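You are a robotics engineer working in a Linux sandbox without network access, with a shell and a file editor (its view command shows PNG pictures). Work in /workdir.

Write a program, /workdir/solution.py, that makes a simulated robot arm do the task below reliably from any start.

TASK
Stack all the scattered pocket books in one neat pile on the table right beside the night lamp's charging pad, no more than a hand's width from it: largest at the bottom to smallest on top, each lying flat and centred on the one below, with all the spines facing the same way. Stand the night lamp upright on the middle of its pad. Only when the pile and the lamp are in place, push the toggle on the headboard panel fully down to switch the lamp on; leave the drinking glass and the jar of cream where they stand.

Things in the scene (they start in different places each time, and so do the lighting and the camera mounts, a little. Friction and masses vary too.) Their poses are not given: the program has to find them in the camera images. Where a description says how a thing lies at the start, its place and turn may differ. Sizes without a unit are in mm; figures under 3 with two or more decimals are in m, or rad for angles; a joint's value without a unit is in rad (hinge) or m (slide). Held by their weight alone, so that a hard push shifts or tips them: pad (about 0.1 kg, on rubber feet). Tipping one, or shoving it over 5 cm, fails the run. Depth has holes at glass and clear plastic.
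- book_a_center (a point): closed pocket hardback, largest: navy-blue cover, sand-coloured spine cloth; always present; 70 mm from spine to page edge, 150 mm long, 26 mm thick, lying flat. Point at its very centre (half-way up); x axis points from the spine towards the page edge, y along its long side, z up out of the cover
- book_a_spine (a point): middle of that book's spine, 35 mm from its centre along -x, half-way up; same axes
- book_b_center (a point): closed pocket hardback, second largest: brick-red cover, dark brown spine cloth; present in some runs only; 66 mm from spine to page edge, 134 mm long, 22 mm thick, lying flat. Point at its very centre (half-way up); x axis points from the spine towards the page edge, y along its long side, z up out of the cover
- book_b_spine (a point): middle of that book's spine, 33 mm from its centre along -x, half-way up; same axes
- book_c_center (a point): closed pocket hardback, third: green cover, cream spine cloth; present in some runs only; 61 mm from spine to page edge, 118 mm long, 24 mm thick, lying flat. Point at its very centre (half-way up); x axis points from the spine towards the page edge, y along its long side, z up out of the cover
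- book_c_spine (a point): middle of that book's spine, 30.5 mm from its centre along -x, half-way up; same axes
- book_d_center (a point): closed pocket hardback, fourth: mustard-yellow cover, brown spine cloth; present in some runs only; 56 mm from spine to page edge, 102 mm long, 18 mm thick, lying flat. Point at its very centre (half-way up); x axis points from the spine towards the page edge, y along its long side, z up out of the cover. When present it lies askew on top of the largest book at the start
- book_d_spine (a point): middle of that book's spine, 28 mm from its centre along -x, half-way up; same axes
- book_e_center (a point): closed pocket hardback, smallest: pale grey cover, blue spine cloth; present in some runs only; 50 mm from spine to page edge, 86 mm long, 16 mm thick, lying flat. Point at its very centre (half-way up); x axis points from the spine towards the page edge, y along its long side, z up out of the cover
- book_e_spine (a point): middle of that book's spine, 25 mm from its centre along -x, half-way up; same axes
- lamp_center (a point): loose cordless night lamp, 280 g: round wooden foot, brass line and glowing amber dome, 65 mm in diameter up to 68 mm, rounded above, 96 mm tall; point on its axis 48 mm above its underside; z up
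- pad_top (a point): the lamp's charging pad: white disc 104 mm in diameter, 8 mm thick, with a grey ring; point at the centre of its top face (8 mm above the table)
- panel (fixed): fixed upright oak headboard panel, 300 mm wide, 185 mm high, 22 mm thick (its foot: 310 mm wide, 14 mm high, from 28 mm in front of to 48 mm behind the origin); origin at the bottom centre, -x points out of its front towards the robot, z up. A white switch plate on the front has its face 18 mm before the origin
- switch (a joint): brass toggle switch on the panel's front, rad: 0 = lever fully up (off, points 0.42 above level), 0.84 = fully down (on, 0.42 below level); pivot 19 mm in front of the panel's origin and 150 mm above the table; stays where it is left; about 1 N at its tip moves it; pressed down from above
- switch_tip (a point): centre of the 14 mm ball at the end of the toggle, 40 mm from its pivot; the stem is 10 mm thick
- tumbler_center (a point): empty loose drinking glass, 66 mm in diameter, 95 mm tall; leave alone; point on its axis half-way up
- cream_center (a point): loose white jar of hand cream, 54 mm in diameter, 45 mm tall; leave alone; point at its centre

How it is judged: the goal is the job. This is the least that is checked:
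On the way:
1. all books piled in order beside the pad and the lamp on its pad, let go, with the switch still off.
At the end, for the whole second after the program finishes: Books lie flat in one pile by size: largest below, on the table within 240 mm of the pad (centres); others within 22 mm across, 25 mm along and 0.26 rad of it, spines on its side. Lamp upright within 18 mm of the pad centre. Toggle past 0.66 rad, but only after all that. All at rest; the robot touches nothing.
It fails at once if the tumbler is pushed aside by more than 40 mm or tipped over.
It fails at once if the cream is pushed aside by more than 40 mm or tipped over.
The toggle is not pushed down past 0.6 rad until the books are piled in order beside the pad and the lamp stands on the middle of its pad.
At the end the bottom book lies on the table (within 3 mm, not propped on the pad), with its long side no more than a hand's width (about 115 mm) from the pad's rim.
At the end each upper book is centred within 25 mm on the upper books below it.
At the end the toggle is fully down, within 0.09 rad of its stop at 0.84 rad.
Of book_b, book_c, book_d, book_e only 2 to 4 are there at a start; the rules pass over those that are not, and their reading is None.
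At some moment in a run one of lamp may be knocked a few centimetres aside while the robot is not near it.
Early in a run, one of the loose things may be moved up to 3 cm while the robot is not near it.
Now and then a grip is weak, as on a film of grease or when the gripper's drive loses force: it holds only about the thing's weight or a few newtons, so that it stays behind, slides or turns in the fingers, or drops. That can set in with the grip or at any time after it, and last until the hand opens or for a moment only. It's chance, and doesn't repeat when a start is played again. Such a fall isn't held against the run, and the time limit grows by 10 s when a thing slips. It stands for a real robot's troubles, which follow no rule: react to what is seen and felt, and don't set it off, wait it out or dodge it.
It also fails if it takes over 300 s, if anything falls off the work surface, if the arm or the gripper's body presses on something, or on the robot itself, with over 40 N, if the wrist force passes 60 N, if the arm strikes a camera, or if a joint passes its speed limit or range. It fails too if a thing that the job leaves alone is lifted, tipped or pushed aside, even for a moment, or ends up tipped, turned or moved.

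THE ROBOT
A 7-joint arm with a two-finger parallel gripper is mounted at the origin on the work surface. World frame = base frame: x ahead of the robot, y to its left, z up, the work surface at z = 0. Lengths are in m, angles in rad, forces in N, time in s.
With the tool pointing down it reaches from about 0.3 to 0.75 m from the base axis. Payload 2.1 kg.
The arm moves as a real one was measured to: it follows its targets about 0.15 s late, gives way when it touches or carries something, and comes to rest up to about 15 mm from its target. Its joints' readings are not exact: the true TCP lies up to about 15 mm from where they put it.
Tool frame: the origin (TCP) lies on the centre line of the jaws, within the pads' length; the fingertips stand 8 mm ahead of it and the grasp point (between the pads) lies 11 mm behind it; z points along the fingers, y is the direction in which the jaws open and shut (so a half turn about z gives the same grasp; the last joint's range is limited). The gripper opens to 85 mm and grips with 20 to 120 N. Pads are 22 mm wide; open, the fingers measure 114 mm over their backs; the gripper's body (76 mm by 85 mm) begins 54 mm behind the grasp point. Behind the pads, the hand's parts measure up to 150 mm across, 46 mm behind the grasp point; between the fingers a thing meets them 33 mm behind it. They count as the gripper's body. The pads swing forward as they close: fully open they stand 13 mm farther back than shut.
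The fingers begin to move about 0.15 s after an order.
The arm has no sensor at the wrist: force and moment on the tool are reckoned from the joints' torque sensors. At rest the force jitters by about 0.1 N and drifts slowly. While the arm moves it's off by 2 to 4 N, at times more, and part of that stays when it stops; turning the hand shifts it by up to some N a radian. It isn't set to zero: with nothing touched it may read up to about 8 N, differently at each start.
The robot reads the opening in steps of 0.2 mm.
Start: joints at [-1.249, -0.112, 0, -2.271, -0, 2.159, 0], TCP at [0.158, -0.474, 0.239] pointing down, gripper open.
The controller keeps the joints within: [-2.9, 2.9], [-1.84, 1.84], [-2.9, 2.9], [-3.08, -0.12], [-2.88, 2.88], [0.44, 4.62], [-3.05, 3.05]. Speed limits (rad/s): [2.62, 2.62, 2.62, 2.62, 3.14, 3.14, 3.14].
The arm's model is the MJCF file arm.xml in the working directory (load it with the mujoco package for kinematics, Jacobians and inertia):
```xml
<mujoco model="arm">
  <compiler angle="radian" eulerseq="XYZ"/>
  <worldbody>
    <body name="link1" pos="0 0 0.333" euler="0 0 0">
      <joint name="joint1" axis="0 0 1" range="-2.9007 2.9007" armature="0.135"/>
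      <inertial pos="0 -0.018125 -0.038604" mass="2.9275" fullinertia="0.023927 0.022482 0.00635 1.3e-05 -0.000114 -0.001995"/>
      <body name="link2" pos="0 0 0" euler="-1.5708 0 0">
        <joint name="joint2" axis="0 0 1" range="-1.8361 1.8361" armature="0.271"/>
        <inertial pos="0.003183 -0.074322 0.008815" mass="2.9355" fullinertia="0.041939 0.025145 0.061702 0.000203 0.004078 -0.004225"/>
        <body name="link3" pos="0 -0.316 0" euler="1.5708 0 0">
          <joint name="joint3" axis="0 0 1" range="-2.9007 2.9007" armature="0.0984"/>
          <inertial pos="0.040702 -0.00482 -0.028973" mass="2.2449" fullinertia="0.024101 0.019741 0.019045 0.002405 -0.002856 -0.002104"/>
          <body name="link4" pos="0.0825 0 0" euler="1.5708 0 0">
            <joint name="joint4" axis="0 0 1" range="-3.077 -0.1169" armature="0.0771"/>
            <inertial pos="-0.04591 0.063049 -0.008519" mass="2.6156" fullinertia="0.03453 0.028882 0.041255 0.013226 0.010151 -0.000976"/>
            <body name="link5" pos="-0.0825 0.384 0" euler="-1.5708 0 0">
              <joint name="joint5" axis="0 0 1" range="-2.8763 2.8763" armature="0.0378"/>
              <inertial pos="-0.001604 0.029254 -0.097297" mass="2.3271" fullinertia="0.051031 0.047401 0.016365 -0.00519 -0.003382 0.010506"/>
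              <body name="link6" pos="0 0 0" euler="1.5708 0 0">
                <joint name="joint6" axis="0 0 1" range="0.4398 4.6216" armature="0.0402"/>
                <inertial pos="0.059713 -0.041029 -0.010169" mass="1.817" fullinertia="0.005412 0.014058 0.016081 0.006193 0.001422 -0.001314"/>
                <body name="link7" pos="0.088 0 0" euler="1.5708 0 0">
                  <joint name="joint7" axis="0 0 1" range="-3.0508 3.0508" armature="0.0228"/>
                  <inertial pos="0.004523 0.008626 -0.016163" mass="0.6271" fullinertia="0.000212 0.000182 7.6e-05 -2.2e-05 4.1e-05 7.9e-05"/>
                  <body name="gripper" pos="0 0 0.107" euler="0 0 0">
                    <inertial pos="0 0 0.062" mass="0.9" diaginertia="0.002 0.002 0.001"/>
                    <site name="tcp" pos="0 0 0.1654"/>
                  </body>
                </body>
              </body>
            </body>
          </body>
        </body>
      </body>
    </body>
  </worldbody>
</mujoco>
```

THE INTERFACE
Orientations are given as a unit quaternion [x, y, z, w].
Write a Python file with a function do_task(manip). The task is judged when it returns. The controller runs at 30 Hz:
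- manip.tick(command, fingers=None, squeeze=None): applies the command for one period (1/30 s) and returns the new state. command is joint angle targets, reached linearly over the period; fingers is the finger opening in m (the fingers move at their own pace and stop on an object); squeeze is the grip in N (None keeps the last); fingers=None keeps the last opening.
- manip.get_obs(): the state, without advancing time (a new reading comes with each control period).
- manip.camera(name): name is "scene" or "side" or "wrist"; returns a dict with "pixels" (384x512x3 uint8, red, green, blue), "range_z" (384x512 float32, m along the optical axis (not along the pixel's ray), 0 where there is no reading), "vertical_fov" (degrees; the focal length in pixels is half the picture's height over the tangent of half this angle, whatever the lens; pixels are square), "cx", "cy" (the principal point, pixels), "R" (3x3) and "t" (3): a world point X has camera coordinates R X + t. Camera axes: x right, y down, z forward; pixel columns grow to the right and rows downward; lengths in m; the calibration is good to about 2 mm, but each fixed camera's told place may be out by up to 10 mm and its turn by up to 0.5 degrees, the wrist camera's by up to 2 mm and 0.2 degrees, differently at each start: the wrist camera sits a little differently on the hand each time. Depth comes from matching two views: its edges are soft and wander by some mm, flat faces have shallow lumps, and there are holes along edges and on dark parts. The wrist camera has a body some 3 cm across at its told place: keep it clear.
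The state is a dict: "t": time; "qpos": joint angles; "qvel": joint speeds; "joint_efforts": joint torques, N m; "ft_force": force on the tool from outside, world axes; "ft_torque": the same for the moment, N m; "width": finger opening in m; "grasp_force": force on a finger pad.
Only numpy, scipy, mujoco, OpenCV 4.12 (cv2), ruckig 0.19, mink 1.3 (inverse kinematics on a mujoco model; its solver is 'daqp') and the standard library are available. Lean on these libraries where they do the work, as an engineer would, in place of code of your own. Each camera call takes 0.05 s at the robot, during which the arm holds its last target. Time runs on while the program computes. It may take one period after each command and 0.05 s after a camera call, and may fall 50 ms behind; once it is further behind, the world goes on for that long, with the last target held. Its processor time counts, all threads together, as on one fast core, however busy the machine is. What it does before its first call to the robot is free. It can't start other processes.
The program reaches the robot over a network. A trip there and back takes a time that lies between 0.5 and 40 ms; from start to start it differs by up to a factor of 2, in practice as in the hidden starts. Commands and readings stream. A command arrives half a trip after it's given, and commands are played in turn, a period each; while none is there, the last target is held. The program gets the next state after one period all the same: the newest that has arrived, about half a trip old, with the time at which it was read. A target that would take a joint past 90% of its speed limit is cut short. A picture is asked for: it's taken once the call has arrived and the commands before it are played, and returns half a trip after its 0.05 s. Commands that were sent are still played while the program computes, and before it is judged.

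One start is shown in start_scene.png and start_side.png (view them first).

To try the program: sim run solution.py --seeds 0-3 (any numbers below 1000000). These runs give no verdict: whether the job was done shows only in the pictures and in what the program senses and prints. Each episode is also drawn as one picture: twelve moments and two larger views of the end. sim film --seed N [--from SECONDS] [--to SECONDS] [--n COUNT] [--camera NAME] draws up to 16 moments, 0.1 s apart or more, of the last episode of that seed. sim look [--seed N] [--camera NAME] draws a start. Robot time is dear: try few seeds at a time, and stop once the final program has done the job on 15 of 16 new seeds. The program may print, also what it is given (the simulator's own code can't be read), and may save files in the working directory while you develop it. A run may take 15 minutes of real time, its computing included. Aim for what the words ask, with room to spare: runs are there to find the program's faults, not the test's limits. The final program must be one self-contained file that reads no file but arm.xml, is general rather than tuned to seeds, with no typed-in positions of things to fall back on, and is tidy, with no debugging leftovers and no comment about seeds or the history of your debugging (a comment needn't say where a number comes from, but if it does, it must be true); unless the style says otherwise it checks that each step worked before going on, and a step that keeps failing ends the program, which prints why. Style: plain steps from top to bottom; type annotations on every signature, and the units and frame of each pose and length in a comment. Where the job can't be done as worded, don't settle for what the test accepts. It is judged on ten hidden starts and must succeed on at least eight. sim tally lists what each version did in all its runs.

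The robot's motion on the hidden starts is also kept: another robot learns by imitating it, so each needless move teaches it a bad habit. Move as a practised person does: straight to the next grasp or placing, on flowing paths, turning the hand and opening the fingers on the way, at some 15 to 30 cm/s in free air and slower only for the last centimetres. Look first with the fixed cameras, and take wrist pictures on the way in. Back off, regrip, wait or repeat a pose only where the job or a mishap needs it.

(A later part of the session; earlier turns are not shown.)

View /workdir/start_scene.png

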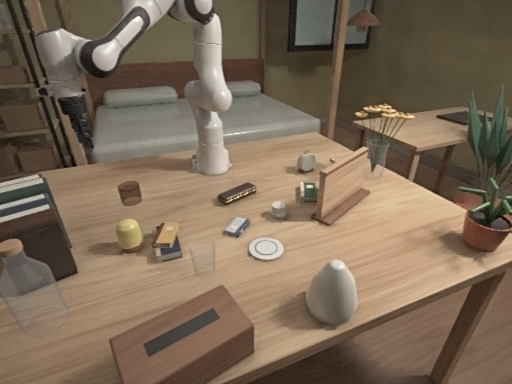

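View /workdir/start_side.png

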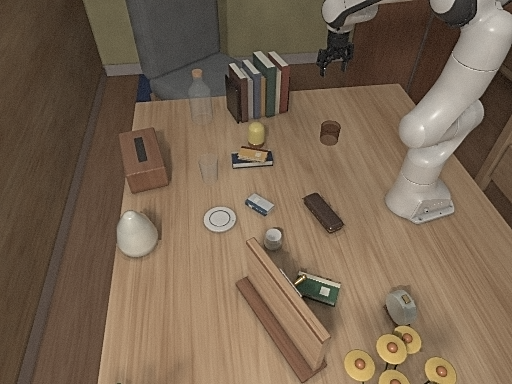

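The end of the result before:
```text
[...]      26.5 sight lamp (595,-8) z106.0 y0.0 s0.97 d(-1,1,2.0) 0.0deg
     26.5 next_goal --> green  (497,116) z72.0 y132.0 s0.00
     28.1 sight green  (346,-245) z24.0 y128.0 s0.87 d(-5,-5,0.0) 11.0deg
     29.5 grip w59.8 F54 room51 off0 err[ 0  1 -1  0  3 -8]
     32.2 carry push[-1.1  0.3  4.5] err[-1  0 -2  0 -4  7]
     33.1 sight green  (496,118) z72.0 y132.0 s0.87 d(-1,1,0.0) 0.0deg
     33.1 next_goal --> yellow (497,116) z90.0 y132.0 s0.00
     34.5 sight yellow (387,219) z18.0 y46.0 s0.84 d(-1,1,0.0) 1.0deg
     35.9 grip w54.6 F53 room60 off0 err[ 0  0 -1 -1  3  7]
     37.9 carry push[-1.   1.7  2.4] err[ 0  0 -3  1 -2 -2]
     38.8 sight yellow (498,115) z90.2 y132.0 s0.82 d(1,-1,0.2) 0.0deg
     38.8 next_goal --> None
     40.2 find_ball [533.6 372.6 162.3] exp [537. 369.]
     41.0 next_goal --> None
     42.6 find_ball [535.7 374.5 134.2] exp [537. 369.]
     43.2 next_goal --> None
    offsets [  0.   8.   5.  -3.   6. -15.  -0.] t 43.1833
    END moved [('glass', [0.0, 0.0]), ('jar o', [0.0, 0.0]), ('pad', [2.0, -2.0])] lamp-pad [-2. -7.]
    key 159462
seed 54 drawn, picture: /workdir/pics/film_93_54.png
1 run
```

```bash
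cd /workdir; md5sum solution.py; sim run solution.py --seeds 104-107 | tee -a final.log; sim tally | tail -3
```

```text
73944c20f599dc1edd0a22e01c77c12a  solution.py
seed 104: ran (48.08 s, 0.59 s of it while the program computed)
  peaks (forces smoothed over 0.04 s; joint_speed as a share of its limit): {'wrist_N': 12.24, 'joint_speed': 0.53}
  printed:
    done: the books are piled, the lamp is on its pad and the toggle is down
seed 105: ran (39.31 s, 0.61 s of it while the program computed)
  peaks (forces smoothed over 0.04 s; joint_speed as a share of its limit): {'wrist_N': 12.43, 'joint_speed': 0.52}
  printed:
    done: the books are piled, the lamp is on its pad and the toggle is down
seed 106: ran (48.93 s, 0.52 s of it while the program computed)
  peaks (forces smoothed over 0.04 s; joint_speed as a share of its limit): {'wrist_N': 17.96, 'joint_speed': 0.63}
  printed:
    done: the books are piled, the lamp is on its pad and the toggle is down
seed 107: ran (35.88 s, 0.52 s of it while the program computed)
  peaks (forces smoothed over 0.04 s; joint_speed as a share of its limit): {'wrist_N': 13.21, 'joint_speed': 0.47}
  printed:
    done: the books are piled, the lamp is on its pad and the toggle is down
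seed 104 drawn, picture: /workdir/pics/film_97_104.png
seed 105 drawn, picture: /workdir/pics/film_97_105.png
seed 106 drawn, picture: /workdir/pics/film_97_106.png
seed 107 drawn, picture: /workdir/pics/film_97_107.png
4 run
version 12, cap2.py: 36 runs, on seeds 36-71; peak wrist force 0 N, highest fall 0 mm, largest shift of a thing to be left alone 0 mm
version 13, dbg.py: 1 runs, on seeds 54; peak wrist force 13 N, highest fall 0 mm, largest shift of a thing to be left alone 0 mm
version 14, solution.py as it stands: 4 runs, on seeds 104-107; peak wrist force 18 N, highest fall 1 mm, largest shift of a thing to be left alone 0 mm
```

```bash
cd /workdir; cat > ends.py <<'E'
import sys,glob,os,cv2,numpy as np
R=[]
for s in sys.argv[1:]:
    im=cv2.imread(max(glob.glob(f'pics/film_*_{s}.png'),key=os.path.getmtime))
    big=lambda a:cv2.resize(a,None,fx=2,fy=2,interpolation=2)
    r=np.hstack([big(im[0:225,0:300]),big(im[450:675,900:1200]),im[675:1125,600:1200]]); cv2.putText(r,s,(5,60),0,1,(0,255,255),2); R.append(r)
cv2.imwrite('m.png',np.vstack(R))
E
python ends.py 104 105 106 107
```

View /workdir/m.png

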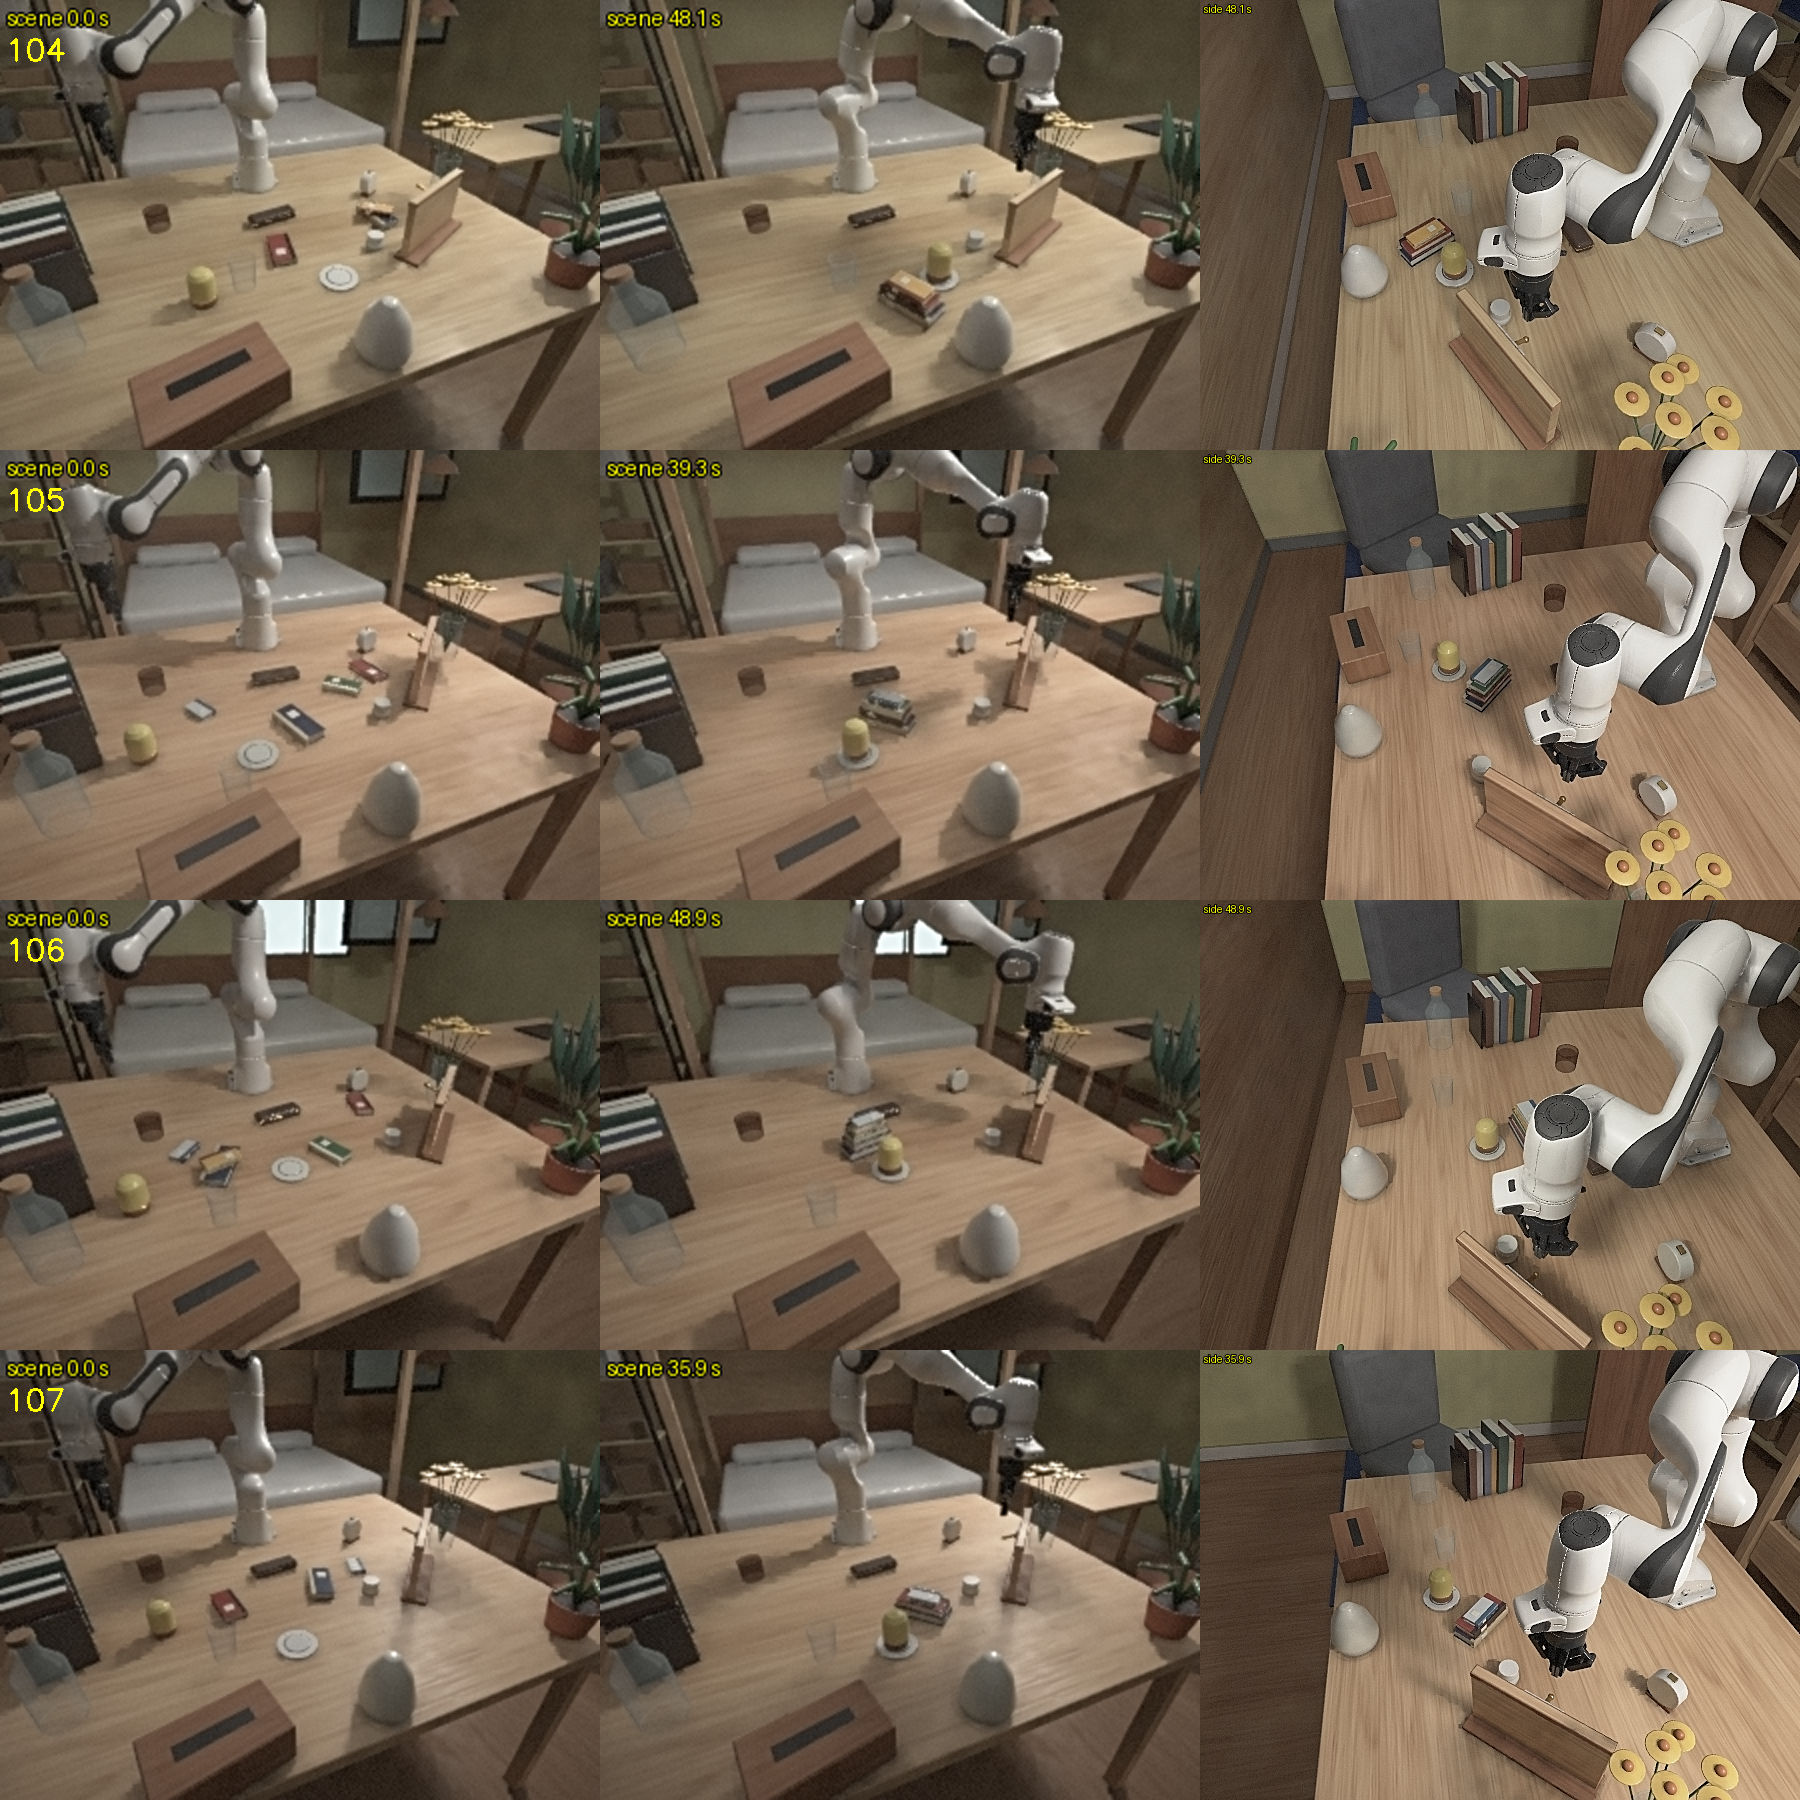

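```bash
cd /workdir; sim film --seed 104 --from 26 --to 48 --n 16 --camera scene
```

```bash
cd /workdir; sim run solution.py --seeds 108-111 | tee -a final.log; sim tally | tail -1; python ends.py 108 109 110 111
```

```text
picture: /workdir/pics/part_3_104.png
```

```text
seed 108: ran (36.64 s, 0.27 s of it while the program computed)
  peaks (forces smoothed over 0.04 s; joint_speed as a share of its limit): {'wrist_N': 13.51, 'joint_speed': 0.58}
  printed:
    done: the books are piled, the lamp is on its pad and the toggle is down
seed 109: ran (37.92 s, 0.25 s of it while the program computed)
  peaks (forces smoothed over 0.04 s; joint_speed as a share of its limit): {'wrist_N': 13.09, 'joint_speed': 0.57}
  printed:
    done: the books are piled, the lamp is on its pad and the toggle is down
seed 110: ran (37.35 s, 0.39 s of it while the program computed)
  peaks (forces smoothed over 0.04 s; joint_speed as a share of its limit): {'wrist_N': 12.58, 'joint_speed': 0.53}
  printed:
    grey book: it is not where it was seen
    grey book: the survey's weak match was something else
    done: the books are piled, the lamp is on its pad and the toggle is down
seed 111: ran (44.46 s, 0.38 s of it while the program computed)
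  peaks (forces smoothed over 0.04 s; joint_speed as a share of its limit): {'wrist_N': 14.57, 'joint_speed': 0.41}
  printed:
    done: the books are piled, the lamp is on its pad and the toggle is down
seed 108 drawn, picture: /workdir/pics/film_101_108.png
seed 109 drawn, picture: /workdir/pics/film_101_109.png
seed 110 drawn, picture: /workdir/pics/film_101_110.png
seed 111 drawn, picture: /workdir/pics/film_101_111.png
4 run
version 14, solution.py as it stands: 8 runs, on seeds 104-111; peak wrist force 18 N, highest fall 2 mm, largest shift of a thing to be left alone 0 mm
```

View /workdir/pics/part_3_104.png

View /workdir/m.png

View /workdir/pics/film_101_110.png

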